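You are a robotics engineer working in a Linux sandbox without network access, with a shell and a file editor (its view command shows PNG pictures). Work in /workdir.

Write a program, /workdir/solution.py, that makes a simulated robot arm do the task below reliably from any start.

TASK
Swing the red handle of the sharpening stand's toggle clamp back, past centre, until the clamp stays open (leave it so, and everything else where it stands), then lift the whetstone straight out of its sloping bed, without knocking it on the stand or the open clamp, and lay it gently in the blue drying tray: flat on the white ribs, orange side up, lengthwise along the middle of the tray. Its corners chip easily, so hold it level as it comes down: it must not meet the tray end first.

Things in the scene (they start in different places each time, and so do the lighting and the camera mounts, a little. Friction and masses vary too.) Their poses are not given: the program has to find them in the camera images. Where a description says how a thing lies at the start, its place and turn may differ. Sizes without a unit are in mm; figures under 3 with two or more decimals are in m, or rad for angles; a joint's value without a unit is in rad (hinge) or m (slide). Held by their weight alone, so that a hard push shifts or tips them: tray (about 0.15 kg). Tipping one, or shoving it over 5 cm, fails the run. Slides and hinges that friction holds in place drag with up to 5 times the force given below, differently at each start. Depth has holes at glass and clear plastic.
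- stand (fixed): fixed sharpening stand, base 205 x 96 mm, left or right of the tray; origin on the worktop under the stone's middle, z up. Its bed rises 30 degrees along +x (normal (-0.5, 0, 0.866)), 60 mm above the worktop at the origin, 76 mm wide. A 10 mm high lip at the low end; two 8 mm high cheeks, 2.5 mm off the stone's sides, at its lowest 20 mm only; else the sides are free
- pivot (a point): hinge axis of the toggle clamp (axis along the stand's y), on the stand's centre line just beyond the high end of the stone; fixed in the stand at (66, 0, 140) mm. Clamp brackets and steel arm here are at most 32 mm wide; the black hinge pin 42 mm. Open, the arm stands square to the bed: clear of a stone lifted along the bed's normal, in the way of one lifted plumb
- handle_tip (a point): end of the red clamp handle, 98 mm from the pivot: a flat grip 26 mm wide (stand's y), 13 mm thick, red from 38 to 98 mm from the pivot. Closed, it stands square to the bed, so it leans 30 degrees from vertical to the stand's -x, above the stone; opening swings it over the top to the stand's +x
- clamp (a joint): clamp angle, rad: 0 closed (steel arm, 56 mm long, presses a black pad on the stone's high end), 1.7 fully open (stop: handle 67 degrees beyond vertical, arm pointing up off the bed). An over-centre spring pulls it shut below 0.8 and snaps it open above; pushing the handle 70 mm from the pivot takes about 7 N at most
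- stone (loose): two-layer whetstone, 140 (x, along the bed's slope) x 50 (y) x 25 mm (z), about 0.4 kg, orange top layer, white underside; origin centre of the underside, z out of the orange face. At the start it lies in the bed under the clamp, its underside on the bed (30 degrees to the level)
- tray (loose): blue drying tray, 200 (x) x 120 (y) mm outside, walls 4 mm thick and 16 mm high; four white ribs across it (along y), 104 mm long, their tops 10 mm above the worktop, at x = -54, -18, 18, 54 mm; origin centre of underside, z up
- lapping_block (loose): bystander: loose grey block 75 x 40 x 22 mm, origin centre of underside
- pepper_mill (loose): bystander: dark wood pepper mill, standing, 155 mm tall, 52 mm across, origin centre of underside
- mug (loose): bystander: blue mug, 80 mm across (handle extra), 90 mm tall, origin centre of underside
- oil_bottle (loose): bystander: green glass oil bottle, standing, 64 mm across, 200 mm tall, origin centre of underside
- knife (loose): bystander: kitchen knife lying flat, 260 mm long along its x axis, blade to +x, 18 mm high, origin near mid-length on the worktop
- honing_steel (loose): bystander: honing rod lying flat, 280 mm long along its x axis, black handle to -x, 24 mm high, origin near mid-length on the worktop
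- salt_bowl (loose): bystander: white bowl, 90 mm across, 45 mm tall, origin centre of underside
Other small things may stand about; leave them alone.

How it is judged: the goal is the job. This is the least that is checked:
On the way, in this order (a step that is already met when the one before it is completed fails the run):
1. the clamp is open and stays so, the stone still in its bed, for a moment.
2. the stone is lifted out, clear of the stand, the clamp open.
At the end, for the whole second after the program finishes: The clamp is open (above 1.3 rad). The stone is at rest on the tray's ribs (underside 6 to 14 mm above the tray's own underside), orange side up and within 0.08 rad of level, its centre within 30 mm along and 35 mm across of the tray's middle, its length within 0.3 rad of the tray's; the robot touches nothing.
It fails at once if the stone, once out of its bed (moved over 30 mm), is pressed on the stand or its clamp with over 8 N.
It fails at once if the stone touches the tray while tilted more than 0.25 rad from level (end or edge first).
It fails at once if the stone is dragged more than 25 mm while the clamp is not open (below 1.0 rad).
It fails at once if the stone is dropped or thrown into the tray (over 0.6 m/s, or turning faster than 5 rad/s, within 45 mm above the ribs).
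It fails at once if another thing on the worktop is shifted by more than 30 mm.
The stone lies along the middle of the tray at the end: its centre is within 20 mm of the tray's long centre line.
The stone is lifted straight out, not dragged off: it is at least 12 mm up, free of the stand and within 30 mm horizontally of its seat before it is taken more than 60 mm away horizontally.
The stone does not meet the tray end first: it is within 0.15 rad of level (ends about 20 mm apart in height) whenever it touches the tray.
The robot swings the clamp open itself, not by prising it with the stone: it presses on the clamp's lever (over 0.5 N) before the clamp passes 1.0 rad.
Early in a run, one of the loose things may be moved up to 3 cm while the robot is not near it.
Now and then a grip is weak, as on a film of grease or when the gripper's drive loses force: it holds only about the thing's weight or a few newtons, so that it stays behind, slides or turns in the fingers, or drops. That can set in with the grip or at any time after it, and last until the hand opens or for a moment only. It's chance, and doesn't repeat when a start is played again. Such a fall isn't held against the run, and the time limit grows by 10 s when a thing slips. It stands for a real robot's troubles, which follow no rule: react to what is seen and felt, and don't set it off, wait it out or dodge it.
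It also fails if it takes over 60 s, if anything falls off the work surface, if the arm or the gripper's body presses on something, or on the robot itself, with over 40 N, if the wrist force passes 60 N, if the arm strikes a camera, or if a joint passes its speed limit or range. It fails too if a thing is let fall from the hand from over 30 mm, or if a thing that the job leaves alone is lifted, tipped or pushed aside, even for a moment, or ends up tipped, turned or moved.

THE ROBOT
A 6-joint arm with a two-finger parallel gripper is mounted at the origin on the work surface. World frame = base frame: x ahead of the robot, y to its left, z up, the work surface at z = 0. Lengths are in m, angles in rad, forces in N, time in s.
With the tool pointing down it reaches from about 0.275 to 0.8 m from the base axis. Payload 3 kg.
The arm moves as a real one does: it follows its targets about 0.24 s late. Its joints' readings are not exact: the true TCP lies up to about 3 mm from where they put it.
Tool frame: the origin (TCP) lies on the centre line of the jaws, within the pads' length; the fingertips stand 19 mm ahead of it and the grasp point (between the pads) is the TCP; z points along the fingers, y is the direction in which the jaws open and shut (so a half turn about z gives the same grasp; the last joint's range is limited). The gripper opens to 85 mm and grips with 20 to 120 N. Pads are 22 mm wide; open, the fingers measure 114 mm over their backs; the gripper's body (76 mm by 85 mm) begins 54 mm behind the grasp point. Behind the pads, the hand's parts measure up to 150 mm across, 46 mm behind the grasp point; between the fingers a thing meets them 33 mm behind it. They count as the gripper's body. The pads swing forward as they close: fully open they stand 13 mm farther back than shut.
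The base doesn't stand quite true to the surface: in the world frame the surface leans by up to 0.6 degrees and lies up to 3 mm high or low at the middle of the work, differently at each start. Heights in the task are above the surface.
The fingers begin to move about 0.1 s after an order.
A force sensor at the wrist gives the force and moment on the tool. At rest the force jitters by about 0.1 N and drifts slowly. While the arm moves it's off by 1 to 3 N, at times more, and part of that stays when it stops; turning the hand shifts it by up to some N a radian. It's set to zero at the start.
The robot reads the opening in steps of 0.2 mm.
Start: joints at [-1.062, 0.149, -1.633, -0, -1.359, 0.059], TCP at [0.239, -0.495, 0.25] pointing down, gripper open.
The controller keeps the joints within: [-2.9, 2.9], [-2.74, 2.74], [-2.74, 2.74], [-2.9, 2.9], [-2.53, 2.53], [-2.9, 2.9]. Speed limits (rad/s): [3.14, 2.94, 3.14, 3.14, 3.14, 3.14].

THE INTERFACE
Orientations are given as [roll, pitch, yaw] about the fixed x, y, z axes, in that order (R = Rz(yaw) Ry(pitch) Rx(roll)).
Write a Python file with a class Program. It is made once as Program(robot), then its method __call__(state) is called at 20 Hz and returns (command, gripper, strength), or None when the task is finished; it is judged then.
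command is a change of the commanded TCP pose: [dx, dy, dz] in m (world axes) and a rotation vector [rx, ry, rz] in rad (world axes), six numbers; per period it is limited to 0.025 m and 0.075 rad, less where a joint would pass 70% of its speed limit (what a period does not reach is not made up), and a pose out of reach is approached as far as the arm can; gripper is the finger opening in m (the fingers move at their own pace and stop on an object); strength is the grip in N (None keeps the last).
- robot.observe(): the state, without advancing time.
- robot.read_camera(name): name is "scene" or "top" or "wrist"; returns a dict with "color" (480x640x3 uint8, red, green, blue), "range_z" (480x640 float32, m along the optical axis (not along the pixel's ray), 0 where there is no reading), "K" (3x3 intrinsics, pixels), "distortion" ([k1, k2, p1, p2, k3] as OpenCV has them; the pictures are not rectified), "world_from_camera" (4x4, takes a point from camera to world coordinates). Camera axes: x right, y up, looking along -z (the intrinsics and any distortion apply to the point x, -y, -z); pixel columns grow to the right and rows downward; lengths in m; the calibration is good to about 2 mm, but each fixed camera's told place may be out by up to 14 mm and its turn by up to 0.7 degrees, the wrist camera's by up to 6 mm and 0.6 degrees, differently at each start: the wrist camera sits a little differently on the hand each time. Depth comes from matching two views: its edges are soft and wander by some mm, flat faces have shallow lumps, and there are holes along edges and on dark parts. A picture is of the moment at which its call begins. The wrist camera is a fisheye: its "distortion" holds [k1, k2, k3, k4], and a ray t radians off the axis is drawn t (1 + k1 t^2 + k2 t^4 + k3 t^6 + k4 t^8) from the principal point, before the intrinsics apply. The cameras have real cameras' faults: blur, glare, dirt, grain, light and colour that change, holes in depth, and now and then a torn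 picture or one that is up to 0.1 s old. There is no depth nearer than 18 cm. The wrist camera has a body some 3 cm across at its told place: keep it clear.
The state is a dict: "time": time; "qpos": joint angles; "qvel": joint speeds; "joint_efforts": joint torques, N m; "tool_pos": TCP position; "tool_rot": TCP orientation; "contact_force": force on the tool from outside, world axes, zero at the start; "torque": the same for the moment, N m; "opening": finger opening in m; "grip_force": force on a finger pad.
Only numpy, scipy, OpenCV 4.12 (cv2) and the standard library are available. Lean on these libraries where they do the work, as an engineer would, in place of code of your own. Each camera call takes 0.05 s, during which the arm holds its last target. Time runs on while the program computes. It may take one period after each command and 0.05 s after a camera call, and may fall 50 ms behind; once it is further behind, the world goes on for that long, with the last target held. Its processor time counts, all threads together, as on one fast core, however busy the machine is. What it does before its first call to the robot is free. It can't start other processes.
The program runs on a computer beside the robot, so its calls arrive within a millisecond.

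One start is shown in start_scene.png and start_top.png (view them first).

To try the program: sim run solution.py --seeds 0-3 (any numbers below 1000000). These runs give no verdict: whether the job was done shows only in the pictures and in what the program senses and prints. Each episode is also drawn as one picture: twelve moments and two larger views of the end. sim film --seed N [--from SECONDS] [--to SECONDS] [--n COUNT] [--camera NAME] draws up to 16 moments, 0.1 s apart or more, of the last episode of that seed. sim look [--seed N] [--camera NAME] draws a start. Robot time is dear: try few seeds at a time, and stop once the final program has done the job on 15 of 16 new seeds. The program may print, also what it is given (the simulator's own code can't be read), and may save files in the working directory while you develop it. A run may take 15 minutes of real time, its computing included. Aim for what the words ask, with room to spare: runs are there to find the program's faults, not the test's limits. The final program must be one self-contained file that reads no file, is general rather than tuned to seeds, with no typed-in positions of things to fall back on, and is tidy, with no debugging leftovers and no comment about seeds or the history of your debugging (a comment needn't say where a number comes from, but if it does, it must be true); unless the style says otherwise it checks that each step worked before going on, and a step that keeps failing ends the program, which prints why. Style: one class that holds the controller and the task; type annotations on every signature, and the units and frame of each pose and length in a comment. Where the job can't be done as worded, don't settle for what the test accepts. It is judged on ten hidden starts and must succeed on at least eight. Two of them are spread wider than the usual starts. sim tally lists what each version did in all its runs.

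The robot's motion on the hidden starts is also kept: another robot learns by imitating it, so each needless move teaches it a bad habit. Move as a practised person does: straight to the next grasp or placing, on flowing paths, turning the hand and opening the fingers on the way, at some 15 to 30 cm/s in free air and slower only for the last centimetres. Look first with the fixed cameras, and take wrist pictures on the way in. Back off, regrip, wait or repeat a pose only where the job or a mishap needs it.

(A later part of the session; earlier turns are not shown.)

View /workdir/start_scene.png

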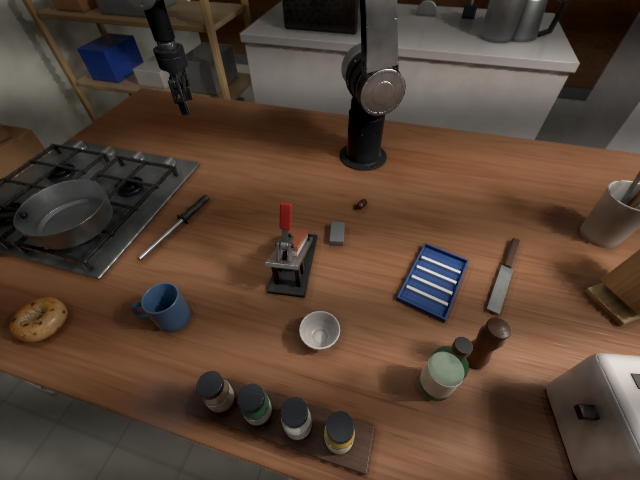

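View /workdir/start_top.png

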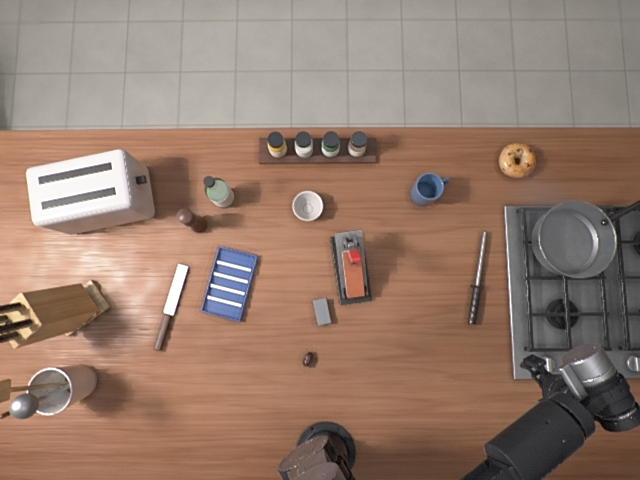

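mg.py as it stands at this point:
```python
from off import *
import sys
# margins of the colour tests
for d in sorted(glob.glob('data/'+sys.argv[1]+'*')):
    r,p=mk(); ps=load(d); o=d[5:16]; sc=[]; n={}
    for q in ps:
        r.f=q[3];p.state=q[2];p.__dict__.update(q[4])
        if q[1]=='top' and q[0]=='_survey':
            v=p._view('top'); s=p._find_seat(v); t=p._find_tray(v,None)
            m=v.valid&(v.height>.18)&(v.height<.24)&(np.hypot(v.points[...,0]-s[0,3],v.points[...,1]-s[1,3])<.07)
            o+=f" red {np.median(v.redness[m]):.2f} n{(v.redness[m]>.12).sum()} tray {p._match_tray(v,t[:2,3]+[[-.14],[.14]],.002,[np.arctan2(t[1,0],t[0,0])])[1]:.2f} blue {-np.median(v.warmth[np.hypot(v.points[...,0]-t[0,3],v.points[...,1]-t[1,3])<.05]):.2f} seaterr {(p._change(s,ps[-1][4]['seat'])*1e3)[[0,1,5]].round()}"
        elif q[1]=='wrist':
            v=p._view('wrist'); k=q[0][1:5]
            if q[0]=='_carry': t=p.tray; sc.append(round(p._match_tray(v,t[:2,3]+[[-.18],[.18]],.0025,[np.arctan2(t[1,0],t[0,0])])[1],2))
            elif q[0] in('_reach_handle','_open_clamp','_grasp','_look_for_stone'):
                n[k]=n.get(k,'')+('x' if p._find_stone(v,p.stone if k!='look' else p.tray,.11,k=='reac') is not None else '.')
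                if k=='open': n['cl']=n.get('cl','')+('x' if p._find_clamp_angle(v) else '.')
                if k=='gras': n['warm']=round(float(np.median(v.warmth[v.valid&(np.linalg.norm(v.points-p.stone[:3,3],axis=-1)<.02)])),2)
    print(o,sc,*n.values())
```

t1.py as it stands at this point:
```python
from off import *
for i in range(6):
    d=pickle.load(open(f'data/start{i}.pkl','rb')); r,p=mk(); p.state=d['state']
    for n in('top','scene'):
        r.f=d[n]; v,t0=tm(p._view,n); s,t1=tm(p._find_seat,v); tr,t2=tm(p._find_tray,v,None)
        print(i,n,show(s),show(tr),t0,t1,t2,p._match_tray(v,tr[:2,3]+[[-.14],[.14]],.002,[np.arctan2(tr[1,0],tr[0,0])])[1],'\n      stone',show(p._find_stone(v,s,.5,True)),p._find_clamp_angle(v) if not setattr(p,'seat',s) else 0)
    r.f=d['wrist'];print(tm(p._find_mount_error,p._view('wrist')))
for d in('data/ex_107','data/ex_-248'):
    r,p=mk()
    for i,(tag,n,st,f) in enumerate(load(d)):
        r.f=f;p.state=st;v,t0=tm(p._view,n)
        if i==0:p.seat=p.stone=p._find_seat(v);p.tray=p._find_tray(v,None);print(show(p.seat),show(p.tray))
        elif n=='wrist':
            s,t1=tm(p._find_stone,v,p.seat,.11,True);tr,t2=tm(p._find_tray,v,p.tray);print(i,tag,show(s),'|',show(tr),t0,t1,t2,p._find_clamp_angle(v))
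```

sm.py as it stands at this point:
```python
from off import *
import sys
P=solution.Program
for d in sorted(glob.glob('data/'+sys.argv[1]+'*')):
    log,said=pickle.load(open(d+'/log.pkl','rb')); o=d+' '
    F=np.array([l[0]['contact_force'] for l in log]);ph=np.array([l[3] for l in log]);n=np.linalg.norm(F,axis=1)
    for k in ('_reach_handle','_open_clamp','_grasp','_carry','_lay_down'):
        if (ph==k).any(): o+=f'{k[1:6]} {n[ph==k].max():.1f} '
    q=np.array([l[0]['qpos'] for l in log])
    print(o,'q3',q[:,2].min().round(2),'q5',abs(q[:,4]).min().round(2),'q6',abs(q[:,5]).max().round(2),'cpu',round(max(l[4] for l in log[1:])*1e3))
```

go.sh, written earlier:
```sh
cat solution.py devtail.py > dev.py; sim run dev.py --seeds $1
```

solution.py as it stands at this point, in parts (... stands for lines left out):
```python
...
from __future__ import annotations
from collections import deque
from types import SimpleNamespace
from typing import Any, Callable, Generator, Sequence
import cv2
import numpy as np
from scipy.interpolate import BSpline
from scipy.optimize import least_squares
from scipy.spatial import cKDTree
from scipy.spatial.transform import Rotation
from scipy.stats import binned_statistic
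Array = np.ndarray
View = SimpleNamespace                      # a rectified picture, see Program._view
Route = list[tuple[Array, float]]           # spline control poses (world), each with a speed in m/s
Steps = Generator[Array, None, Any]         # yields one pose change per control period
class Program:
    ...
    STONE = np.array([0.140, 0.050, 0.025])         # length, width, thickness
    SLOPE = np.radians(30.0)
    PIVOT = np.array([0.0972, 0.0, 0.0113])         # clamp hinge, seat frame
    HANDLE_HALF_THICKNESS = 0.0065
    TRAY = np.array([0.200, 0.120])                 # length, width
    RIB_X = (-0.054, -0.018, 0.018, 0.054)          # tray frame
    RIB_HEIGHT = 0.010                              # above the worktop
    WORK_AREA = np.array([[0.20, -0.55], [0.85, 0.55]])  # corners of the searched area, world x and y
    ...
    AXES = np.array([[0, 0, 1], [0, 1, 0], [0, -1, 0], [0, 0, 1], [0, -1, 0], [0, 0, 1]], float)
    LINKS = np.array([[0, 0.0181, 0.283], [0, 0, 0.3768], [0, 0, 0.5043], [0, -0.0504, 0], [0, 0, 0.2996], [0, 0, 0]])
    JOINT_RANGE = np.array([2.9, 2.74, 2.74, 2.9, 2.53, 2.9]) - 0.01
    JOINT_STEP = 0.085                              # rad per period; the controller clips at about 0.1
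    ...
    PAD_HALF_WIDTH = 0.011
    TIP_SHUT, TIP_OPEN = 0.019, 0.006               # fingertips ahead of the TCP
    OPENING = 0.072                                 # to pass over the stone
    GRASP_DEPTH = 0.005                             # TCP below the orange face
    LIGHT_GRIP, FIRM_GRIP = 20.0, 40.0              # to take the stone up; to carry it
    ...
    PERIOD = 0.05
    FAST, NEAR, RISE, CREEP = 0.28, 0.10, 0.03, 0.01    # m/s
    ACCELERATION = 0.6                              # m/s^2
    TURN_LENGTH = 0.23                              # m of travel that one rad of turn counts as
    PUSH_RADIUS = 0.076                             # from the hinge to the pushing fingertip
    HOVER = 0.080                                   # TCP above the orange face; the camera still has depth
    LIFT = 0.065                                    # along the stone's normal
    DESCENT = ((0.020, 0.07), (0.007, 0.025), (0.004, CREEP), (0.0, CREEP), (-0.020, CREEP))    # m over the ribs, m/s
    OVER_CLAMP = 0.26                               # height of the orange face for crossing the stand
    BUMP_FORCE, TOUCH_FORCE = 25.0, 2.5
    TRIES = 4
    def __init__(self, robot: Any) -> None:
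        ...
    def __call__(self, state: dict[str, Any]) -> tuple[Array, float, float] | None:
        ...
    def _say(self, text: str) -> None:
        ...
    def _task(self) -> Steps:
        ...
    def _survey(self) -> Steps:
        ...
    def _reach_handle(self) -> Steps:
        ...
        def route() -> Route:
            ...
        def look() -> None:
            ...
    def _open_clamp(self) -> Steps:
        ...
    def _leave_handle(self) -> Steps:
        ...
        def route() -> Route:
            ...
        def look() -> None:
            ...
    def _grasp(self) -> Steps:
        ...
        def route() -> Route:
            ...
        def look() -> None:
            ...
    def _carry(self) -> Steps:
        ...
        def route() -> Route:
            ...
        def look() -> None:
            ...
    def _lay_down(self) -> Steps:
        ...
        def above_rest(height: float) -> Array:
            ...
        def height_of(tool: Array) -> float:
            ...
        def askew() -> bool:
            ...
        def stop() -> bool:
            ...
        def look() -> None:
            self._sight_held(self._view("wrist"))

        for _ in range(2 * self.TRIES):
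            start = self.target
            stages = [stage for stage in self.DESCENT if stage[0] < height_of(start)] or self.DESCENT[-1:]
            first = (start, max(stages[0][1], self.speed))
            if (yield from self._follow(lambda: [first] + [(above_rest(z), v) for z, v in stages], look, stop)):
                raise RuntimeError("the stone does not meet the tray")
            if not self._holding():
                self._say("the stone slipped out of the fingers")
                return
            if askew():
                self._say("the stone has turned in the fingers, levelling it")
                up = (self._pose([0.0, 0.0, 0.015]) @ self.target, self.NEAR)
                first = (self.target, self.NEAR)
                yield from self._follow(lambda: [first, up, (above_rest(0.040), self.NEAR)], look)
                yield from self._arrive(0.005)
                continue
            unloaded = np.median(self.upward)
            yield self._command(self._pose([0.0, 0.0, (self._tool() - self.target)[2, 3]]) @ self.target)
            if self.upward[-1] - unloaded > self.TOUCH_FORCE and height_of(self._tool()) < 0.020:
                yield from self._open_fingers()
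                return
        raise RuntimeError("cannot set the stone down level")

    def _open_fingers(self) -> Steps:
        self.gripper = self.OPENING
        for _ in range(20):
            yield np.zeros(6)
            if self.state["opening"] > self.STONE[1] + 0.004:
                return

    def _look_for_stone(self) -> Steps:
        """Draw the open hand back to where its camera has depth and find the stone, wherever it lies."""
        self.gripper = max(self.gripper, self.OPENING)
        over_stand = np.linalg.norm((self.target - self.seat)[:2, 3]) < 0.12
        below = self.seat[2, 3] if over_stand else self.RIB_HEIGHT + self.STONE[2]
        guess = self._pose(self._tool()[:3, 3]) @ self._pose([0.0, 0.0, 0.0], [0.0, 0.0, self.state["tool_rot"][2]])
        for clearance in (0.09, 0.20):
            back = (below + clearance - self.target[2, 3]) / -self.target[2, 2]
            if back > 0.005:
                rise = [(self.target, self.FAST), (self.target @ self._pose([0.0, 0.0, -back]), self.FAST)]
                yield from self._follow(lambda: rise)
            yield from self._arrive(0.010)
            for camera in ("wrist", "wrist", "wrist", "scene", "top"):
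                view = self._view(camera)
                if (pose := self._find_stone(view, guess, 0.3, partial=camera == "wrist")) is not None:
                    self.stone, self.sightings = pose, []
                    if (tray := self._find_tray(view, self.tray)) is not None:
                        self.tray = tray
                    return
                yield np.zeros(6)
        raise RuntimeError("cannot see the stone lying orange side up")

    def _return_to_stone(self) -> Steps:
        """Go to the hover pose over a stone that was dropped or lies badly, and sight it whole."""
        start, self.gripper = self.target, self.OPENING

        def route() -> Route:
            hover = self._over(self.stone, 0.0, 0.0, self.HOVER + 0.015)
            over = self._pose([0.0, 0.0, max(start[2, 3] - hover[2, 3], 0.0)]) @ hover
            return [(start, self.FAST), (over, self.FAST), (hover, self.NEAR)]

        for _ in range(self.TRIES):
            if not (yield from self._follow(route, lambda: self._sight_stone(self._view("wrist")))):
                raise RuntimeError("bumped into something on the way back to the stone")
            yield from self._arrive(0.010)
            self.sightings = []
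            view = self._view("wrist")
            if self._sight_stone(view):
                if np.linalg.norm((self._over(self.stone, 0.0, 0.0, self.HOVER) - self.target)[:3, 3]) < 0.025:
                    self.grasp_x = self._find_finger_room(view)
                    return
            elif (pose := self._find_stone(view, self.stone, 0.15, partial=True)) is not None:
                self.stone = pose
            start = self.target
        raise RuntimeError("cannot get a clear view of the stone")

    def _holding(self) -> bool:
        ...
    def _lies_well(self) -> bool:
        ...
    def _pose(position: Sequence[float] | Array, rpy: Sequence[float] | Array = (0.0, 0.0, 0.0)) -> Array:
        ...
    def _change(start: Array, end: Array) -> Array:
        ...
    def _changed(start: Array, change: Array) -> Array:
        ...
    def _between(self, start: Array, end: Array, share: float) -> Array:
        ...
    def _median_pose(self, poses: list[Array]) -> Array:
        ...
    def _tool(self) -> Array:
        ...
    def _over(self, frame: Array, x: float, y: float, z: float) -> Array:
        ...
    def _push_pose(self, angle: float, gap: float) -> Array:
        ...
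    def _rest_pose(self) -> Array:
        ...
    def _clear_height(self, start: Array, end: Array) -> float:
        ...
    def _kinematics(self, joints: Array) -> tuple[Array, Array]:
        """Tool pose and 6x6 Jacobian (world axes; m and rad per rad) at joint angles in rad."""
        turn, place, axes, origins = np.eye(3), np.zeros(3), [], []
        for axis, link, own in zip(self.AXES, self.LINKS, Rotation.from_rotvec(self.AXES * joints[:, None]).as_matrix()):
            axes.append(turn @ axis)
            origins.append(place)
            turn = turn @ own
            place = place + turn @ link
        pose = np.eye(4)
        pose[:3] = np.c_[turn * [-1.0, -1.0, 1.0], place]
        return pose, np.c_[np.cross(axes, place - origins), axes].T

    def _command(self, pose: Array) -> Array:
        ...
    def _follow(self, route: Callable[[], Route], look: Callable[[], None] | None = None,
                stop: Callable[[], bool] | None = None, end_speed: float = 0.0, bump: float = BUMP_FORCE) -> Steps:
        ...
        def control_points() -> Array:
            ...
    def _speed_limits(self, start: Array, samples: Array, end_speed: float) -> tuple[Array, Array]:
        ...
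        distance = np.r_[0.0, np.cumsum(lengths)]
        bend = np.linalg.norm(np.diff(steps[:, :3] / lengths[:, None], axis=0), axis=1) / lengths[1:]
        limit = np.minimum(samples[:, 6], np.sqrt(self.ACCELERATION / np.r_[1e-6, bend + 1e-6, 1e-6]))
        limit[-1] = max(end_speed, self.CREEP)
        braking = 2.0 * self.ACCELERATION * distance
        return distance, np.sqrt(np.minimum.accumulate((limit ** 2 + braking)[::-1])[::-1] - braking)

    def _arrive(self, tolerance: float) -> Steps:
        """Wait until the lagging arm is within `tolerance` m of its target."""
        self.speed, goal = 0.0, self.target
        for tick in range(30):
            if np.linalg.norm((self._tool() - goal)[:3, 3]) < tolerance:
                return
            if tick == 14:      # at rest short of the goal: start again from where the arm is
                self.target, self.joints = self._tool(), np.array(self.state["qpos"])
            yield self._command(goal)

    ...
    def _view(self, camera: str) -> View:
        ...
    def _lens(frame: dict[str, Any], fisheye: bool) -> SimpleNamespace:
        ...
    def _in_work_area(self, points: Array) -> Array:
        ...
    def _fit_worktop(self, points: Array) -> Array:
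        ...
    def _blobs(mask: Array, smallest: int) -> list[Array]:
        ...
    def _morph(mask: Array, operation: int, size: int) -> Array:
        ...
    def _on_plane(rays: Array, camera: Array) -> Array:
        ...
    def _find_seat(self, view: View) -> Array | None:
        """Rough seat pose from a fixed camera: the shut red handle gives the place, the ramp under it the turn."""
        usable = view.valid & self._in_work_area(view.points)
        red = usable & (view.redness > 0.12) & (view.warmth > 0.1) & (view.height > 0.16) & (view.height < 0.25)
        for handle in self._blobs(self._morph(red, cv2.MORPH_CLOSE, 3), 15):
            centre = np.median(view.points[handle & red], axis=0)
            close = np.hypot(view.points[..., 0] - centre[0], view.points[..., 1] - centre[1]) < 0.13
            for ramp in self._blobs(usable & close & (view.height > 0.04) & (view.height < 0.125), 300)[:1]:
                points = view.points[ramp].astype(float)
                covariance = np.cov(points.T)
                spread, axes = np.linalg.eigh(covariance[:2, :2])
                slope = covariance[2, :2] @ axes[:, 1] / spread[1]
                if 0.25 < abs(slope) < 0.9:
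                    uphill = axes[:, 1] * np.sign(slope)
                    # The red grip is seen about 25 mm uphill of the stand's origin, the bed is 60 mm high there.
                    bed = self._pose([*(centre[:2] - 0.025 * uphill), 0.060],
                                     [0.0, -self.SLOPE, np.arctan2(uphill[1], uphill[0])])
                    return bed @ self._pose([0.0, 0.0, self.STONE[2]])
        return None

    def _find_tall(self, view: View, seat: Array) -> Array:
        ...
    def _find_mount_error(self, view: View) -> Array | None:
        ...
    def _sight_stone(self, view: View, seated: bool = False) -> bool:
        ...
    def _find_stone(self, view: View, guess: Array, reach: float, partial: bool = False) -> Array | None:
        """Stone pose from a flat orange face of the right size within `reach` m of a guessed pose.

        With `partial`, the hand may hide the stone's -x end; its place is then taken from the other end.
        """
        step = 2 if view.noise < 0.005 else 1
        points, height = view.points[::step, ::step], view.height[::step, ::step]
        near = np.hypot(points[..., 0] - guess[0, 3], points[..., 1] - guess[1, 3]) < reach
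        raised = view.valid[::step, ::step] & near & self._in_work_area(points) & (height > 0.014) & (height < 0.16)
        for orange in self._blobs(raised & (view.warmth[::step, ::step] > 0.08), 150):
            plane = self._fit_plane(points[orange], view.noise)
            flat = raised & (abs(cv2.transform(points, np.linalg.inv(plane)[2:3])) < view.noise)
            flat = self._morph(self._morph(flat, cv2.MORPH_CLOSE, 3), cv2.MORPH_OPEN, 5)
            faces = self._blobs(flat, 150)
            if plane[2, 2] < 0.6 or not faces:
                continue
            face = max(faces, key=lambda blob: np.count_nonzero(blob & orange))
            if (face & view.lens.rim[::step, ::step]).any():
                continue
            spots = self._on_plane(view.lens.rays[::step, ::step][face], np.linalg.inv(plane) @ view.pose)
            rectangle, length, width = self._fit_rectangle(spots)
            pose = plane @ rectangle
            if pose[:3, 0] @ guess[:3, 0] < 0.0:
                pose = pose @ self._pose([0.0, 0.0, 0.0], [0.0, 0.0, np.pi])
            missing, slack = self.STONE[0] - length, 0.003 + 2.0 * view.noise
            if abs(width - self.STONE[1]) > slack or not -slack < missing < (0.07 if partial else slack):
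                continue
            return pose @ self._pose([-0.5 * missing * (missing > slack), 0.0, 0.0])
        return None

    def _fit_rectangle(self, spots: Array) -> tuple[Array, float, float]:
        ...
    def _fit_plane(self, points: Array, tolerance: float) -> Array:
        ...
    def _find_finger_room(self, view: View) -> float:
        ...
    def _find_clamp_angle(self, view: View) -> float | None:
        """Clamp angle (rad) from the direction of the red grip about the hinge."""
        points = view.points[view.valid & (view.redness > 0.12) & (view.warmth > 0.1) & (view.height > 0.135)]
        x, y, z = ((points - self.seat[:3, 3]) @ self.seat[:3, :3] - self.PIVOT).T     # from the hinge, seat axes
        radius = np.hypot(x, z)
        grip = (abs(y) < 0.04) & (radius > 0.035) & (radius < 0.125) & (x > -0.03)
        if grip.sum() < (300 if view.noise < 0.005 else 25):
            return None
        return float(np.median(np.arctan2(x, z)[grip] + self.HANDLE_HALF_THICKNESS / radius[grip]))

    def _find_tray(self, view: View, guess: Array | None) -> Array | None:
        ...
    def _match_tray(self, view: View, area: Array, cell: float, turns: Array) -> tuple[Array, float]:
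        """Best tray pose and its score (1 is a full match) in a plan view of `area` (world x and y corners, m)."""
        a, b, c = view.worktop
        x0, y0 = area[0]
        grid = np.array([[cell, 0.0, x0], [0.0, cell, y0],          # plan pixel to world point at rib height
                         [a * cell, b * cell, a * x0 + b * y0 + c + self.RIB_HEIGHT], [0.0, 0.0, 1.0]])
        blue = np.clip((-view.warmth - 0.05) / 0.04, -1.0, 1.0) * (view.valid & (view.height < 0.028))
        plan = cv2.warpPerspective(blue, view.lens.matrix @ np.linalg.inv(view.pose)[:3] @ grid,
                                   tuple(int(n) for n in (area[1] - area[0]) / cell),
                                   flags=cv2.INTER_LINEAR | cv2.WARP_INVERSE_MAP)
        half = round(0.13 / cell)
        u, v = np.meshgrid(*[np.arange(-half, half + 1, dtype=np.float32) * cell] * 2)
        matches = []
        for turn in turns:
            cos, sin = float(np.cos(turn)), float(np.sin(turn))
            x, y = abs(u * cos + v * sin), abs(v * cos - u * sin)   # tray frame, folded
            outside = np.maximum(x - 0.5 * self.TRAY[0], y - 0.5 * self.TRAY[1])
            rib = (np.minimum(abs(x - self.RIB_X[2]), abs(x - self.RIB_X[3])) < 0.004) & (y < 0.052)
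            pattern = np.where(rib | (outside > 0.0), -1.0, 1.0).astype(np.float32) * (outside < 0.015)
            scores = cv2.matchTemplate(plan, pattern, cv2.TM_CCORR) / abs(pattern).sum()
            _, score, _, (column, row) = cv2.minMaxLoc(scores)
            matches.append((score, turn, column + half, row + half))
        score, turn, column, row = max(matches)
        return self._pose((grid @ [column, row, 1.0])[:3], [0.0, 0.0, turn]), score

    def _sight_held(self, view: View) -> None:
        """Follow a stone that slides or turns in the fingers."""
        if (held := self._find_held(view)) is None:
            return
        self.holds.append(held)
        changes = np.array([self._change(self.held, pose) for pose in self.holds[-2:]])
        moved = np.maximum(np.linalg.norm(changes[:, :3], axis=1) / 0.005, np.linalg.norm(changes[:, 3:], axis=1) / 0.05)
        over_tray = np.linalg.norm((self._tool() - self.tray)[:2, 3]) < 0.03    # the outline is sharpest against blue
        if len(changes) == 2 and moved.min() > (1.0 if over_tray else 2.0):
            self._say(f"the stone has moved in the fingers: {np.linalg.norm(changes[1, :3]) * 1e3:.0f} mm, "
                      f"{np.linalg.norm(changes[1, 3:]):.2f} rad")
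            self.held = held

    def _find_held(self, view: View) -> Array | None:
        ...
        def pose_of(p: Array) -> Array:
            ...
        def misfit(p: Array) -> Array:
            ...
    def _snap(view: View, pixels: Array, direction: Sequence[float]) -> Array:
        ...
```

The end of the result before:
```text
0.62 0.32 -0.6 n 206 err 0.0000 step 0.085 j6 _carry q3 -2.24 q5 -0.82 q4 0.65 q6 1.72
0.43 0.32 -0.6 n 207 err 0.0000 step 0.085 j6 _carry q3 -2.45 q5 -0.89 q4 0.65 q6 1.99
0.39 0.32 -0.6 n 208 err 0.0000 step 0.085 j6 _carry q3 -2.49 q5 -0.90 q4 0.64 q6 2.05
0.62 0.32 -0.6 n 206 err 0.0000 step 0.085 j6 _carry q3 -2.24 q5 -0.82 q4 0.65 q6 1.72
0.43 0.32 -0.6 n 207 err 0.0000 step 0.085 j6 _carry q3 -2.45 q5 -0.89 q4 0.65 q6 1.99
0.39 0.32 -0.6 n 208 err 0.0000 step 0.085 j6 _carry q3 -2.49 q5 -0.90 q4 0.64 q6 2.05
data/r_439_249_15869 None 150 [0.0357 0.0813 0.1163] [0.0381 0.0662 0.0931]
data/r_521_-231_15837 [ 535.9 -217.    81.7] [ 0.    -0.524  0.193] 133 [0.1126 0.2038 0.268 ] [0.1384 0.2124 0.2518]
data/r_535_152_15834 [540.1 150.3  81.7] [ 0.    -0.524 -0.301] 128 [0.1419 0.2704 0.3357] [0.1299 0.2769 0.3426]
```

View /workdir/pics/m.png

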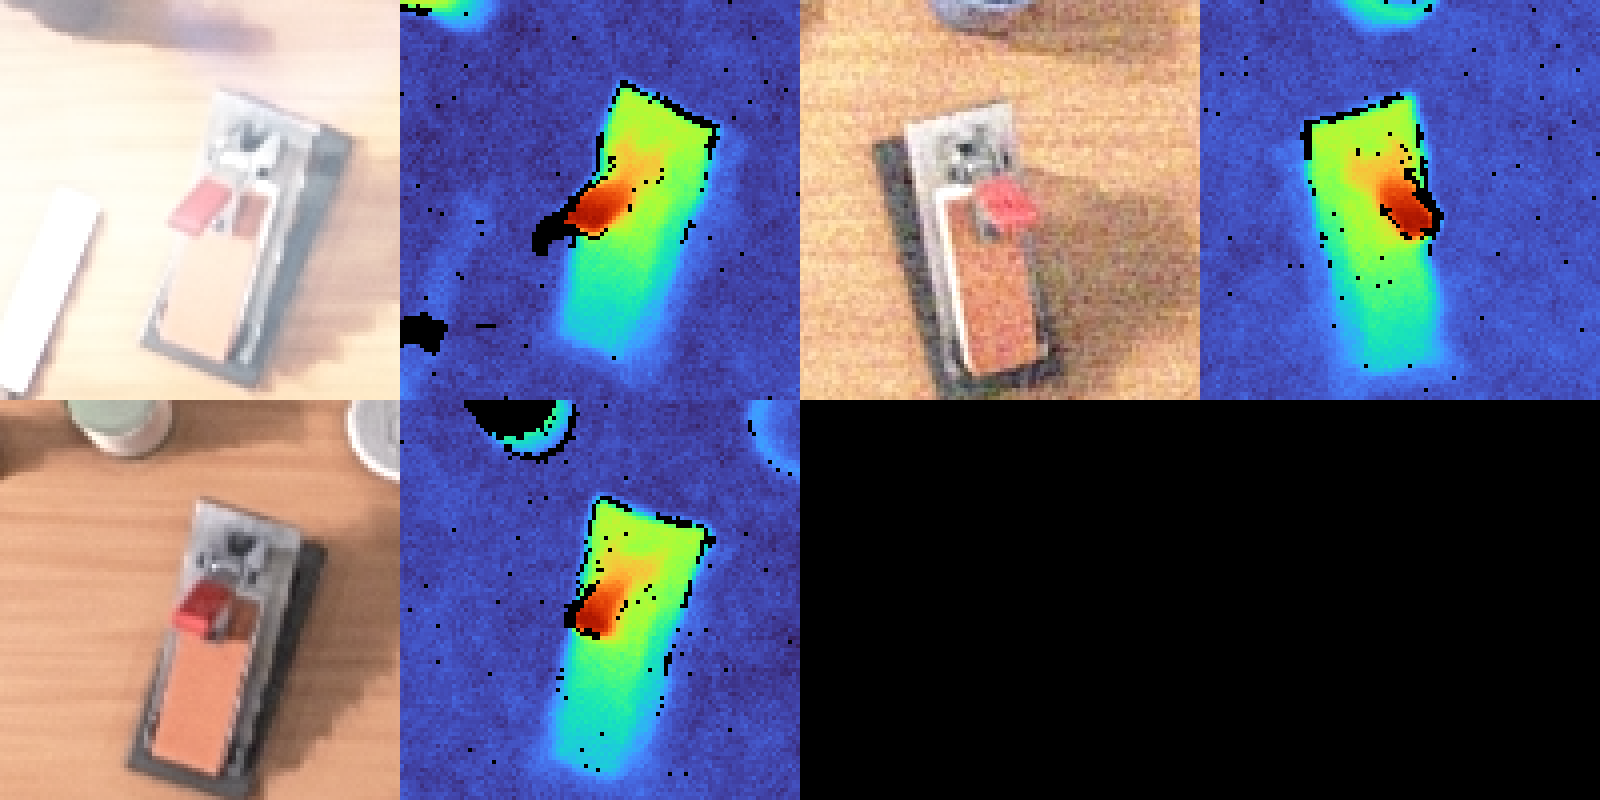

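```bash
cd /workdir; python3 - <<'E'
s=open('solution.py').read()
def rep(a,b):
    global s
    assert s.count(a)==1,a
    s=s.replace(a,b)
rep("(view.redness > 0.12) & (view.warmth > 0.1) & (view.height > 0.16) & (view.height < 0.25)","(view.redness > 0.04) & (view.height > 0.175) & (view.height < 0.25)")
rep("                if 0.25 < abs(slope) < 0.9:\n","                off_axis = (centre - points.mean(axis=0))[:2] @ axes[:, 0]\n                if 0.25 < abs(slope) < 0.9 and abs(off_axis) < 0.03:\n")
rep("(view.redness > 0.12) & (view.warmth > 0.1) & (view.height > 0.135)","(view.redness > 0.06) & (view.height > 0.135)")
rep("        for orange in self._blobs(raised & (view.warmth[::step, ::step] > 0.08), 150):\n","""        warmth = view.warmth[::step, ::step]
        for orange in (blob for least in (0.08, 0.04, 0.14) for blob in self._blobs(raised & (warmth > least), 150)):
""")
rep("(-view.warmth - 0.05) / 0.04","(-view.warmth - 0.04) / 0.03")
rep("centre[:2] - 0.025 * uphill","centre[:2] - 0.028 * uphill")
rep("about 25 mm uphill","about 28 mm uphill")
open('solution.py','w').write(s)
E
sed -i 's/>.12).sum/>.04).sum/' mg.py; OMP_NUM_THREADS=1 python3 mg.py r_; OMP_NUM_THREADS=1 python3 t1.py | grep -E "^[0-9] (top|scene)"; awk 'length>120' solution.py; cat solution.py | sed -n 1,330p
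```

```text
r_439_249_1 red 0.09 n110 tray 0.71 blue 0.06 seaterr [13.  4. -4.] [0.84, 0.78, 0.63, 0.4] ....xxxx ..xx xxxx xx 0.21 x
r_521_-231_ red 0.22 n103 tray 0.83 blue 0.11 seaterr [-12. -14.  27.] [0.38, 0.47, 0.45, 0.4] ...xxxxx ..xx xxxx xxxx 0.17 ...x
r_535_152_1 red 0.30 n88 tray 0.87 blue 0.17 seaterr [-0. -0. 27.] [0.76, 0.01, 0.03, 0.12, 0.29, 0.53, 0.68, 0.66, 0.51, 0.37] ....xxxx ...x xxxx xxxxx 0.17 .x
0 top [ 531.4 -238.8   81.7] [ 0.    -0.524  0.094] [541.  144.5  14.3] [ 0.     0.    -0.271] 24 9 25 0.8549163937568665 
0 scene [ 535.9 -226.4   81.7] [ 0.    -0.524  0.022] [542.  157.    2.7] [ 0.     0.    -0.271] 15 7 24 0.8523902893066406 
1 top [ 526.9 -262.3   81.7] [-0.    -0.524  0.4  ] [549.5 177.    5.5] [ 0.     0.    -0.061] 14 7 24 0.8652837872505188 
1 scene [ 545.  -275.3   81.7] [ 0.    -0.524  0.2  ] [567.  157.    2.7] [ 0.     0.    -0.061] 14 8 27 0.8425137996673584 
2 top [479.2 121.5  81.7] [-0.    -0.524 -0.357] [ 514.5 -250.5   14.4] [ 0.     0.    -0.351] 15 8 26 0.8313503861427307 
2 scene [468.8 130.8  81.7] [-0.    -0.524 -0.425] [ 499.5 -240.5   -2.9] [ 0.     0.    -0.351] 18 7 24 0.799133837223053 
3 top [404.4 267.6  81.7] [ 0.    -0.524 -0.425] [422.  -89.   19.4] [0.    0.    0.169] 13 7 24 0.8614039421081543 
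3 scene [392.7 268.8  81.7] [ 0.    -0.524 -0.529] [407.  -91.5  21.3] [0.    0.    0.169] 17 8 24 0.8245302438735962 
4 top [566.7  95.   81.7] [ 0.    -0.524 -0.36 ] [ 544.5 -315.5    4.7] [ 0.     0.    -0.271] 16 8 25 0.8533956408500671 
4 scene [574.3  95.2  81.7] [ 0.    -0.524 -0.361] [ 552.  -318.    22.9] [ 0.     0.    -0.251] 14 8 25 0.8007292747497559 
5 top [ 442.6 -267.8   81.7] [ 0.    -0.524 -0.153] [517.  158.    5.3] [ 0.     0.    -0.381] 13 8 24 0.8374885320663452 
5 scene [ 458.2 -272.1   81.7] [ 0.    -0.524 -0.213] [519.5 152.   15.1] [ 0.     0.    -0.351] 12 7 24 0.8277689218521118 
        for axis, link, own in zip(self.AXES, self.LINKS, Rotation.from_rotvec(self.AXES * joints[:, None]).as_matrix()):
        moved = np.maximum(np.linalg.norm(changes[:, :3], axis=1) / 0.005, np.linalg.norm(changes[:, 3:], axis=1) / 0.05)
        pixels = np.r_[self._snap(view, np.c_[left, rows], [1.0, 0.0]), self._snap(view, np.c_[right, rows], [1.0, 0.0]),
"""Open the sharpening stand's toggle clamp and lay the whetstone in the drying tray.

Units are m, rad, N and s. A pose is a 4x4 matrix, in the world frame unless noted.
  stone frame  origin in the middle of the orange face, x lengthwise, z out of that face
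  seat frame   the stone frame while the stone lies in the bed, x up the slope
  tray frame   origin in the middle of the plane of the rib tops, x lengthwise, z up
  tool frame   origin at the TCP, z along the fingers, y across the jaws, camera on the +x side
"""
from __future__ import annotations

from collections import deque
from types import SimpleNamespace
from typing import Any, Callable, Generator, Sequence

import cv2
import numpy as np
from scipy.interpolate import BSpline
from scipy.optimize import least_squares
from scipy.spatial import cKDTree
from scipy.spatial.transform import Rotation
from scipy.stats import binned_statistic

Array = np.ndarray
View = SimpleNamespace                      # a rectified picture, see Program._view
Route = list[tuple[Array, float]]           # spline control poses (world), each with a speed in m/s
Steps = Generator[Array, None, Any]         # yields one pose change per control period


class Program:
    """Controller and task. The task is a generator that is advanced once per control period."""

    # Things (m, rad)
    STONE = np.array([0.140, 0.050, 0.025])         # length, width, thickness
    SLOPE = np.radians(30.0)
    PIVOT = np.array([0.0972, 0.0, 0.0113])         # clamp hinge, seat frame
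    HANDLE_HALF_THICKNESS = 0.0065
    TRAY = np.array([0.200, 0.120])                 # length, width
    RIB_X = (-0.054, -0.018, 0.018, 0.054)          # tray frame
    RIB_HEIGHT = 0.010                              # above the worktop
    WORK_AREA = np.array([[0.20, -0.55], [0.85, 0.55]])  # corners of the searched area, world x and y

    # Arm: each joint's axis and the link that follows it (m), in its own frame; fitted to joint and TCP readings
    AXES = np.array([[0, 0, 1], [0, 1, 0], [0, -1, 0], [0, 0, 1], [0, -1, 0], [0, 0, 1]], float)
    LINKS = np.array([[0, 0.0181, 0.283], [0, 0, 0.3768], [0, 0, 0.5043], [0, -0.0504, 0], [0, 0, 0.2996], [0, 0, 0]])
    JOINT_RANGE = np.array([2.9, 2.74, 2.74, 2.9, 2.53, 2.9]) - 0.01
    JOINT_STEP = 0.085                              # rad per period; the controller clips at about 0.1

    # Hand (m, N)
    PAD_HALF_WIDTH = 0.011
    TIP_SHUT, TIP_OPEN = 0.019, 0.006               # fingertips ahead of the TCP
    OPENING = 0.072                                 # to pass over the stone
    GRASP_DEPTH = 0.005                             # TCP below the orange face
    LIGHT_GRIP, FIRM_GRIP = 20.0, 40.0              # to take the stone up; to carry it

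    # Motion (s, m, rad, N)
    PERIOD = 0.05
    FAST, NEAR, RISE, CREEP = 0.28, 0.10, 0.03, 0.01    # m/s
    ACCELERATION = 0.6                              # m/s^2
    TURN_LENGTH = 0.23                              # m of travel that one rad of turn counts as
    PUSH_RADIUS = 0.076                             # from the hinge to the pushing fingertip
    HOVER = 0.080                                   # TCP above the orange face; the camera still has depth
    LIFT = 0.065                                    # along the stone's normal
    DESCENT = ((0.020, 0.07), (0.007, 0.025), (0.004, CREEP), (0.0, CREEP), (-0.020, CREEP))    # m over the ribs, m/s
    OVER_CLAMP = 0.26                               # height of the orange face for crossing the stand
    BUMP_FORCE, TOUCH_FORCE = 25.0, 2.5
    TRIES = 4

    def __init__(self, robot: Any) -> None:
        cv2.setNumThreads(1)
        self.robot = robot
        self.rng = np.random.default_rng(0)
        self.lenses: dict[str, SimpleNamespace] = {}
        self.state: dict[str, Any] = {}
        self.target = np.eye(4)                     # commanded tool pose
        self.joints = np.zeros(6)                   # joint angles of the target, rad
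        self.held_back = False                      # the last command was cut short by a joint's pace
        self.speed = 0.0                            # of the target along its route, m/s
        self.gripper = 0.085                        # commanded opening, m
        self.strength = self.LIGHT_GRIP
        self.mount = np.eye(4)                      # told wrist camera pose, tool frame
        self.mount_error = np.zeros(3)              # true minus told wrist camera place, tool frame, m
        self.seat = np.eye(4)
        self.stone = np.eye(4)
        self.tray = np.eye(4)
        self.held = np.eye(4)                       # stone pose in the tool frame
        self.grasp_x = 0.0                          # where to grip along the stone, stone frame, m
        self.clamp: float | None = None             # latest seen clamp angle, rad
        self.tall = np.zeros((0, 3))                # points on tall bystanders, world, m
        self.sightings: list[Array] = []            # stone poses seen by the wrist camera on this approach
        self.holds: list[Array] = []                # stone poses in the tool frame seen since the grasp
        self.upward: deque[float] = deque(maxlen=10)    # recent upward forces on the tool, N
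        self.task = self._task()

    def __call__(self, state: dict[str, Any]) -> tuple[Array, float, float] | None:
        self.state = state
        self.upward.append(state["contact_force"][2])
        try:
            return next(self.task), self.gripper, self.strength
        except StopIteration:
            return None
        except RuntimeError as reason:
            self._say(f"giving up: {reason}")
            return None

    def _say(self, text: str) -> None:
        print(f"{self.state['time']:5.1f} s  {text}")

    # ---------------------------------------------------------------- task

    def _task(self) -> Steps:
        self.target, self.joints = self._tool(), np.array(self.state["qpos"])
        yield from self._survey()
        yield from self._reach_handle()
        yield from self._open_clamp()
        for _ in range(self.TRIES):
            if self._holding() or (yield from self._grasp()):
                if (yield from self._carry()):
                    yield from self._lay_down()
            if self._holding():
                continue
            yield from self._look_for_stone()
            if self._lies_well():
                self._say("done: the stone lies in the tray")
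                return
            yield from self._return_to_stone()
        raise RuntimeError(f"the stone is not in the tray after {self.TRIES} tries")

    def _survey(self) -> Steps:
        """Find the stand, the tray and the tall bystanders with the fixed cameras."""
        self.mount = np.linalg.inv(self._tool()) @ self._view("wrist").pose
        seat = tray = None
        for camera in ("top", "scene") * self.TRIES:
            view = self._view(camera)
            if seat is None and (seat := self._find_seat(view)) is not None:
                self.tall = self._find_tall(view, seat)
            if tray is None:
                tray = self._find_tray(view, None)
            if seat is not None and tray is not None:
                self.seat, self.stone, self.tray = seat, seat, tray
                return
            yield np.zeros(6)
        raise RuntimeError(f"cannot see the {'stand' if seat is None else 'tray'}")

    def _reach_handle(self) -> Steps:
        """Fly to just short of the handle, calibrating the wrist camera and sighting the stand on the way."""
        start, errors = self.target, []

        def route() -> Route:
            behind = self._over(self.seat, 0.0, 0.0, 0.135)
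            return [(start, self.FAST), (self._between(start, behind, 0.6), self.FAST), (behind, self.FAST),
                    (self._push_pose(0.0, 0.020), self.NEAR)]

        def look() -> None:
            if self.gripper > 0.0:
                errors.append(self._find_mount_error(self._view("wrist")))
                if len(errors) == 3:
                    self.gripper = 0.0
                    if found := [error for error in errors if error is not None]:
                        self.mount_error = np.median(found, axis=0)
            elif np.linalg.norm(self._tool()[:3, 3] - self._push_pose(0.0, 0.0)[:3, 3]) < 0.24:
                self._sight_stone(self._view("wrist"), seated=True)

        if not (yield from self._follow(route, look, end_speed=self.NEAR)):
            raise RuntimeError("bumped into something on the way to the clamp")
        for _ in range(self.TRIES):
            if self.sightings:
                return
            yield np.zeros(6)
            self._sight_stone(self._view("wrist"), seated=True)
        raise RuntimeError("the wrist camera cannot see the stone in its bed")

    def _open_clamp(self) -> Steps:
        """Push the handle past centre with the shut fingertips, then swing back to hover over the stone."""
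        angle = 0.0
        for attempt in range(self.TRIES):
            arc = np.linspace(angle, min(max(1.15 + 0.15 * attempt, angle + 0.5), 1.6), 6)
            push = [(self.target, self.NEAR)] + [(self._push_pose(a, 0.0), 1.3 * self.NEAR) for a in arc]
            if not (yield from self._follow(lambda: push)):
                self._say("the handle resists")
            yield from self._leave_handle()
            angle = self.clamp
            for camera in ("scene", "top") * 2:
                if angle is None:
                    angle = self._find_clamp_angle(self._view(camera))
            if angle is None:
                raise RuntimeError("cannot see the clamp's handle")
            if angle > 1.4:
                self._say(f"the clamp is open ({angle:.2f} rad)")
                return
            self._say(f"the clamp stands at {angle:.2f} rad, pushing again")
            angle, self.gripper = max(angle - 0.1, 0.0), 0.0
            again = [(self.target, self.FAST), (self._over(self.seat, 0.03, 0.0, 0.12), self.FAST),
                     (self._push_pose(angle, 0.020), self.NEAR)]
            yield from self._follow(lambda: again)
            yield from self._arrive(0.003)
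        raise RuntimeError("the clamp does not stay open")

    def _leave_handle(self) -> Steps:
        """Arch over the raised clamp arm to the stone, opening the fingers and checking the clamp."""
        start, self.clamp, self.sightings = self.target, None, []
        start_x = (np.linalg.inv(self.seat) @ start)[0, 3]

        def route() -> Route:
            return [(start, self.FAST), (self._over(self.seat, start_x, 0.0, 0.125), self.FAST),
                    (self._over(self.seat, 0.075, 0.0, 0.130), self.FAST),
                    (self._over(self.stone, 0.0, 0.0, 0.125), self.FAST),
                    (self._over(self.stone, 0.0, 0.0, self.HOVER), 1.5 * self.NEAR)]

        def look() -> None:
            x, _, z = (np.linalg.inv(self.seat) @ self._tool())[:3, 3]     # TCP, seat frame
            if z < 0.09:
                return
            self.gripper = self.OPENING
            view = self._view("wrist")
            if (angle := self._find_clamp_angle(view)) is not None:
                self.clamp = angle
            if x < 0.08:
                self._sight_stone(view)

        if not (yield from self._follow(route, look, end_speed=1.5 * self.NEAR)):
            raise RuntimeError("bumped into the clamp")

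    def _grasp(self) -> Steps:
        """From the hover pose, go down round the stone and grip it. True if it is held firmly."""
        start = self.target

        def route() -> Route:
            return [(start, 1.5 * self.NEAR), (self._over(self.stone, self.grasp_x, 0.0, 0.035), 1.5 * self.NEAR),
                    (self._over(self.stone, self.grasp_x, 0.0, -self.GRASP_DEPTH), 0.5 * self.NEAR)]

        def look() -> None:
            if (np.linalg.inv(self.stone) @ self._tool())[2, 3] > self.HOVER:
                self._sight_stone(self._view("wrist"))

        if not (yield from self._follow(route, look, bump=12.0)):
            self._say("the fingers met something on the way down")
            return False
        grasp = self.target
        for _ in range(2):
            yield from self._arrive(0.003)
            self.strength = self.LIGHT_GRIP
            for tick in range(14):
                # The pads swing forward as they close; starting to rise keeps them from pressing the stone down.
                self.gripper = self.OPENING if tick < 2 else 0.0
                yield self._command(self.target @ self._pose([0.0, 0.0, -self.RISE * self.PERIOD * (tick < 8)]))
                if self._holding() and self.state["grip_force"] > 0.6 * self.LIGHT_GRIP:
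                    self.held, self.holds, self.speed = np.linalg.inv(self._tool()) @ self.stone, [], self.RISE
                    return True
            self._say(f"bad grip: {self.state['opening'] * 1e3:.0f} mm, {self.state['grip_force']:.0f} N")
            yield from self._open_fingers()
            yield self._command(grasp)
        return False

    def _carry(self) -> Steps:
        """Lift the stone along its normal, leave the stand sideways and level it on the way to the tray."""
        start, taken = self.target, self._tool() @ self.held
        lifted = taken @ self._pose([0.0, 0.0, self.LIFT])
        way = [(taken @ self._pose([0.0, 0.0, 0.5 * self.LIFT]), self.NEAR), (lifted, 1.5 * self.NEAR)]
        across, tray_y = ((np.linalg.inv(self.seat) @ pose)[1, 3] for pose in (taken, self.tray))  # seat frame
        if abs(across) < 0.06:
            for y in np.copysign([0.03, 0.11], tray_y):
                way.append((self._pose(self.seat[:3, 1] * (y - across)) @ lifted, self.FAST))
        height = self._clear_height(way[-1][0][:3, 3], self.tray[:3, 3])
        if abs(across) >= 0.06 and across * tray_y < 0.0:
            height = self.OVER_CLAMP
        if height > way[-1][0][2, 3]:
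            way.append((self._pose([0.0, 0.0, height - way[-1][0][2, 3]]) @ way[-1][0], self.FAST))
        trays: list[Array] = []

        def route() -> Route:
            rest, to_tool = self._rest_pose(), np.linalg.inv(self.held)
            above = self._pose([0.0, 0.0, max(height - rest[2, 3], 0.075)]) @ rest
            stone_route = way + [(above, self.FAST), (self._pose([0.0, 0.0, 0.040]) @ rest, 1.2 * self.NEAR)]
            return [(start, 0.5 * self.NEAR)] + [(pose @ to_tool, speed) for pose, speed in stone_route]

        def look() -> None:
            if np.linalg.norm((self._tool() - start)[:3, 3]) > 0.005:
                self.strength = self.FIRM_GRIP
            if np.linalg.norm((self._tool() - self.tray)[:2, 3]) < 0.20:
                view = self._view("wrist")
                self._sight_held(view)
                if (tray := self._find_tray(view, self.tray)) is not None:
                    trays.append(tray)
                    self.tray = self._median_pose(trays[-3:])

        if not (yield from self._follow(route, look, lambda: not self._holding(), end_speed=self.NEAR)):
            self._say("the stone met something" if self._holding() else "the stone slipped out of the fingers")
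            return False
        for _ in range(2 * self.TRIES):
            if trays:
                return True
            yield np.zeros(6)
            look()
        raise RuntimeError("the wrist camera cannot see the tray")

    def _lay_down(self) -> Steps:
        """Lower the stone, level, until the ribs take its weight, then open the fingers."""
        def above_rest(height: float) -> Array:
            return self._pose([0.0, 0.0, height]) @ self._rest_pose() @ np.linalg.inv(self.held)

        def height_of(tool: Array) -> float:
            return (tool - above_rest(0.0))[2, 3]

        def askew() -> bool:
            """Whether the stone is about to meet the ribs end first."""
            tilt = np.arccos(min((self._tool() @ self.held)[2, 2], 1.0))
            return tilt > 0.08 and height_of(self._tool()) - 0.5 * self.STONE[0] * np.sin(tilt) < 0.025

        def stop() -> bool:
            return self.upward[-1] - np.median(self.upward) > self.TOUCH_FORCE or askew() or not self._holding()

        def look() -> None:
            self._sight_held(self._view("wrist"))

        for _ in range(2 * self.TRIES):
            start = self.target
            stages = [stage for stage in self.DESCENT if stage[0] < height_of(start)] or self.DESCENT[-1:]
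            first = (start, max(stages[0][1], self.speed))
            if (yield from self._follow(lambda: [first] + [(above_rest(z), v) for z, v in stages], look, stop)):
                raise RuntimeError("the stone does not meet the tray")
            if not self._holding():
                self._say("the stone slipped out of the fingers")
                return
            if askew():
                self._say("the stone has turned in the fingers, levelling it")
                up = (self._pose([0.0, 0.0, 0.015]) @ self.target, self.NEAR)
                first = (self.target, self.NEAR)
                yield from self._follow(lambda: [first, up, (above_rest(0.040), self.NEAR)], look)
                yield from self._arrive(0.005)
                continue
```

```bash
cd /workdir; python3 - <<'E'
s=open('solution.py').read()
def rep(a,b):
    global s
    assert s.count(a)==1,a
    s=s.replace(a,b)
rep("""        for axis, link, own in zip(self.AXES, self.LINKS, Rotation.from_rotvec(self.AXES * joints[:, None]).as_matrix()):
""","""        joint_turns = Rotation.from_rotvec(self.AXES * joints[:, None]).as_matrix()
        for axis, link, joint_turn in zip(self.AXES, self.LINKS, joint_turns):
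""")
rep("turn = turn @ own","turn = turn @ joint_turn")
rep("""        moved = np.maximum(np.linalg.norm(changes[:, :3], axis=1) / 0.005, np.linalg.norm(changes[:, 3:], axis=1) / 0.05)
""","""        shifts, turns = np.linalg.norm(changes[:, :3], axis=1), np.linalg.norm(changes[:, 3:], axis=1)
""")
rep("moved.min() > (1.0 if over_tray else 2.0)","np.maximum(shifts / 0.004, turns / 0.05).min() > (1.0 if over_tray else 2.0)")
rep("""{np.linalg.norm(changes[1, :3]) * 1e3:.0f} mm, "
                      f"{np.linalg.norm(changes[1, 3:]):.2f} rad")""","""{shifts[1] * 1e3:.0f} mm, {turns[1]:.2f} rad")""")
rep("""[1.0, 0.0]), self._snap(view, np.c_[right""","""[1.0, 0.0]),
                       self._snap(view, np.c_[right""")
rep("""                self.speed = 0.0
                yield self._command(self._tool())
""","""                yield from self._halt()
""")
rep("""            yield self._command(self._pose([0.0, 0.0, (self._tool() - self.target)[2, 3]]) @ self.target)
""","""            yield from self._halt()
""")
rep("    def _arrive(",'''    def _halt(self) -> Steps:
        """Pull the target, which runs ahead, back to where the arm is."""
        self.speed, here = 0.0, self._tool()
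        for _ in range(4):
            yield self._command(here)
            if np.linalg.norm((self.target - here)[:3, 3]) < 0.001:
                return

    def _arrive(''')
rep("max(self.gripper, self.OPENING)","self.OPENING")
rep("        start, self.gripper = self.target, self.OPENING\n","        start = self.target\n")
rep("""        guess = self._pose(self._tool()[:3, 3]) @ self._pose([0.0, 0.0, 0.0], [0.0, 0.0, self.state["tool_rot"][2]])
""","""        guess = self._over(self._tool(), 0.0, 0.0, 0.0)     # where a stone in the fingers would be
""")
rep("    def _open_fingers(self) -> Steps:\n",'    def _open_fingers(self) -> Steps:\n        """Open the fingers and wait until they are off the stone."""\n')
open('solution.py','w').write(s)
E
awk 'length>120' solution.py; rm -rf data/r_* inj_*; sh go.sh 20-27 | grep -v drawn; python3 sm.py r_;  OMP_NUM_THREADS=1 python3 mg.py r_
```

```text
seed 20: ran (13.81 s, 0.06 s of it while the program computed)
  peaks (forces smoothed over 0.04 s; joint_speed as a share of its limit): {'wrist_N': 21.26, 'joint_speed': 0.33}
  printed:
      5.2 s  the clamp is open (1.71 rad)
     12.5 s  stone in the tray frame: 1 mm along, 7 mm across, -0 mm up, tilt 0.003 rad, turn 0.004 rad
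     12.5 s  done: the stone lies in the tray
    data/r_424_-342_16169 mount [ 2.  -0.9  2.1]
seed 21: ran (14.91 s, 0.06 s of it while the program computed)
  peaks (forces smoothed over 0.04 s; joint_speed as a share of its limit): {'wrist_N': 13.61, 'joint_speed': 0.42}
  printed:
      6.2 s  the clamp is open (1.71 rad)
     13.5 s  stone in the tray frame: 2 mm along, -3 mm across, -0 mm up, tilt 0.008 rad, turn 0.001 rad
     13.5 s  done: the stone lies in the tray
    data/r_579_153_16167 mount [ 0.7 -0.9  1.1]
seed 22: ran (13.82 s, 0.07 s of it while the program computed)
  peaks (forces smoothed over 0.04 s; joint_speed as a share of its limit): {'wrist_N': 12.68, 'joint_speed': 0.42}
  printed:
      5.3 s  the clamp is open (1.71 rad)
      9.3 s  the stone has moved in the fingers: 3 mm, 0.06 rad
     12.5 s  stone in the tray frame: 2 mm along, 0 mm across, -0 mm up, tilt 0.006 rad, turn 0.002 rad
     12.5 s  done: the stone lies in the tray
    data/r_476_-235_16169 mount [ 4.7 -1.7 -2.2]
seed 23: ran (14.75 s)
  peaks (forces smoothed over 0.04 s; joint_speed as a share of its limit): {'wrist_N': 13.18, 'joint_speed': 0.45}
  printed:
      6.2 s  the clamp is open (1.70 rad)
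     13.4 s  stone in the tray frame: 1 mm along, -4 mm across, -0 mm up, tilt 0.005 rad, turn 0.001 rad
     13.4 s  done: the stone lies in the tray
    data/r_562_185_16168 mount [ 3.7 -1.3  4.3]
seed 24: ran (19.85 s)
  peaks (forces smoothed over 0.04 s; joint_speed as a share of its limit): {'wrist_N': 23.05, 'joint_speed': 0.52}
  printed:
      5.2 s  the clamp is open (1.71 rad)
      9.3 s  the stone has moved in the fingers: 38 mm, 0.13 rad
     11.8 s  stone in the tray frame: 39 mm along, 5 mm across, 3 mm up, tilt 0.060 rad, turn 0.058 rad
     18.5 s  stone in the tray frame: 0 mm along, -1 mm across, -0 mm up, tilt 0.022 rad, turn 0.004 rad
     18.5 s  done: the stone lies in the tray
    data/r_439_-238_16231 mount [-2.2  4.1 -2.1]
seed 25: ran (14.45 s, 0.05 s of it while the program computed)
  peaks (forces smoothed over 0.04 s; joint_speed as a share of its limit): {'wrist_N': 12.65, 'joint_speed': 0.51}
  printed:
      5.9 s  the clamp is open (1.73 rad)
     13.1 s  stone in the tray frame: 1 mm along, -5 mm across, -0 mm up, tilt 0.006 rad, turn 0.006 rad
     13.1 s  done: the stone lies in the tray
    data/r_447_101_16215 mount [4.5 3.  0.7]
seed 26: ran (14.35 s)
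  peaks (forces smoothed over 0.04 s; joint_speed as a share of its limit): {'wrist_N': 12.0, 'joint_speed': 0.32}
  printed:
      6.0 s  the clamp is open (1.72 rad)
     13.0 s  stone in the tray frame: 1 mm along, -6 mm across, -0 mm up, tilt 0.004 rad, turn 0.003 rad
     13.0 s  done: the stone lies in the tray
    data/r_527_116_16220 mount [6.7 0.4 1.6]
seed 27: ran (13.7 s)
  peaks (forces smoothed over 0.04 s; joint_speed as a share of its limit): {'wrist_N': 13.05, 'joint_speed': 0.29}
  printed:
      5.3 s  the clamp is open (1.70 rad)
     12.3 s  stone in the tray frame: 0 mm along, 1 mm across, -0 mm up, tilt 0.013 rad, turn 0.012 rad
     12.3 s  done: the stone lies in the tray
    data/r_623_-151_16219 mount [ 1.5 -4.2 -1.8]
8 run
data/r_424_-342_16169 reach 2.2 open_ 14.3 grasp 2.4 carry 5.2 lay_d 22.2  q3 -2.34 q5 0.69 q6 1.31 cpu 70
data/r_439_-238_16231 reach 2.4 open_ 12.8 grasp 1.6 carry 5.5 lay_d 23.9  q3 -2.45 q5 0.58 q6 1.11 cpu 144
data/r_447_101_16215 reach 3.0 open_ 13.6 grasp 4.2 carry 6.7 lay_d 12.1  q3 -2.56 q5 0.46 q6 1.03 cpu 81
data/r_476_-235_16169 reach 1.9 open_ 13.3 grasp 1.5 carry 4.4 lay_d 8.2  q3 -2.34 q5 0.62 q6 1.17 cpu 78
data/r_527_116_16220 reach 2.6 open_ 12.6 grasp 8.3 carry 4.8 lay_d 8.2  q3 -2.4 q5 0.35 q6 0.31 cpu 72
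data/r_562_185_16168 reach 2.2 open_ 14.8 grasp 2.1 carry 5.2 lay_d 10.8  q3 -2.31 q5 0.61 q6 1.41 cpu 77
data/r_579_153_16167 reach 2.5 open_ 14.3 grasp 1.8 carry 5.2 lay_d 10.8  q3 -2.26 q5 0.6 q6 1.34 cpu 65
data/r_623_-151_16219 reach 3.3 open_ 13.6 grasp 1.3 carry 5.8 lay_d 7.5  q3 -2.07 q5 0.38 q6 0.57 cpu 68
r_424_-342_ red 0.30 n116 tray 0.86 blue 0.16 seaterr [ -0.   3. -41.] [0.62, 0.73, 0.6, 0.42] ....xxxxxx ..xx xxxx xx 0.21 x
r_439_-238_ red 0.32 n116 tray 0.78 blue 0.11 seaterr [ 10. -21.  -7.] [-0.02, 0.03, 0.16, 0.31, 0.01, 0.03, 0.11, 0.2, 0.19, 0.25] ....xxxxx ...x xxxx xxxxx 0.03 xx
r_447_101_1 red 0.30 n108 tray 0.85 blue 0.12 seaterr [11.  5. -6.] [0.71, 0.69, 0.52, 0.35] ...xxxx ..xx xxxx xx 0.26 x
r_476_-235_ red 0.30 n91 tray 0.65 blue 0.05 seaterr [  5.   1. -33.] [0.81, 0.76, 0.57, 0.4] ...xxxxx ..xx xxxx xx 0.21 x
r_527_116_1 red 0.29 n100 tray 0.81 blue 0.21 seaterr [17. -4.  7.] [0.78, 0.69, 0.48] ...xxxx ..xx xxxx xx 0.2 x
r_562_185_1 red 0.23 n95 tray 0.85 blue 0.13 seaterr [-0. 11. 17.] [0.85, 0.75, 0.5] ...xxxx ..xx xxxx xx 0.15 x
r_579_153_1 red 0.26 n104 tray 0.86 blue 0.17 seaterr [-14. -13.  52.] [0.82, 0.86, 0.65, 0.41] ...xxxx ..xx xxxx xx 0.27 x
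r_623_-151_ red 0.25 n76 tray 0.84 blue 0.13 seaterr [ -7.   3. -48.] [0.54, 0.51, 0.38, 0.31] ...xxxx ...x xxxx xx 0.19 x
```

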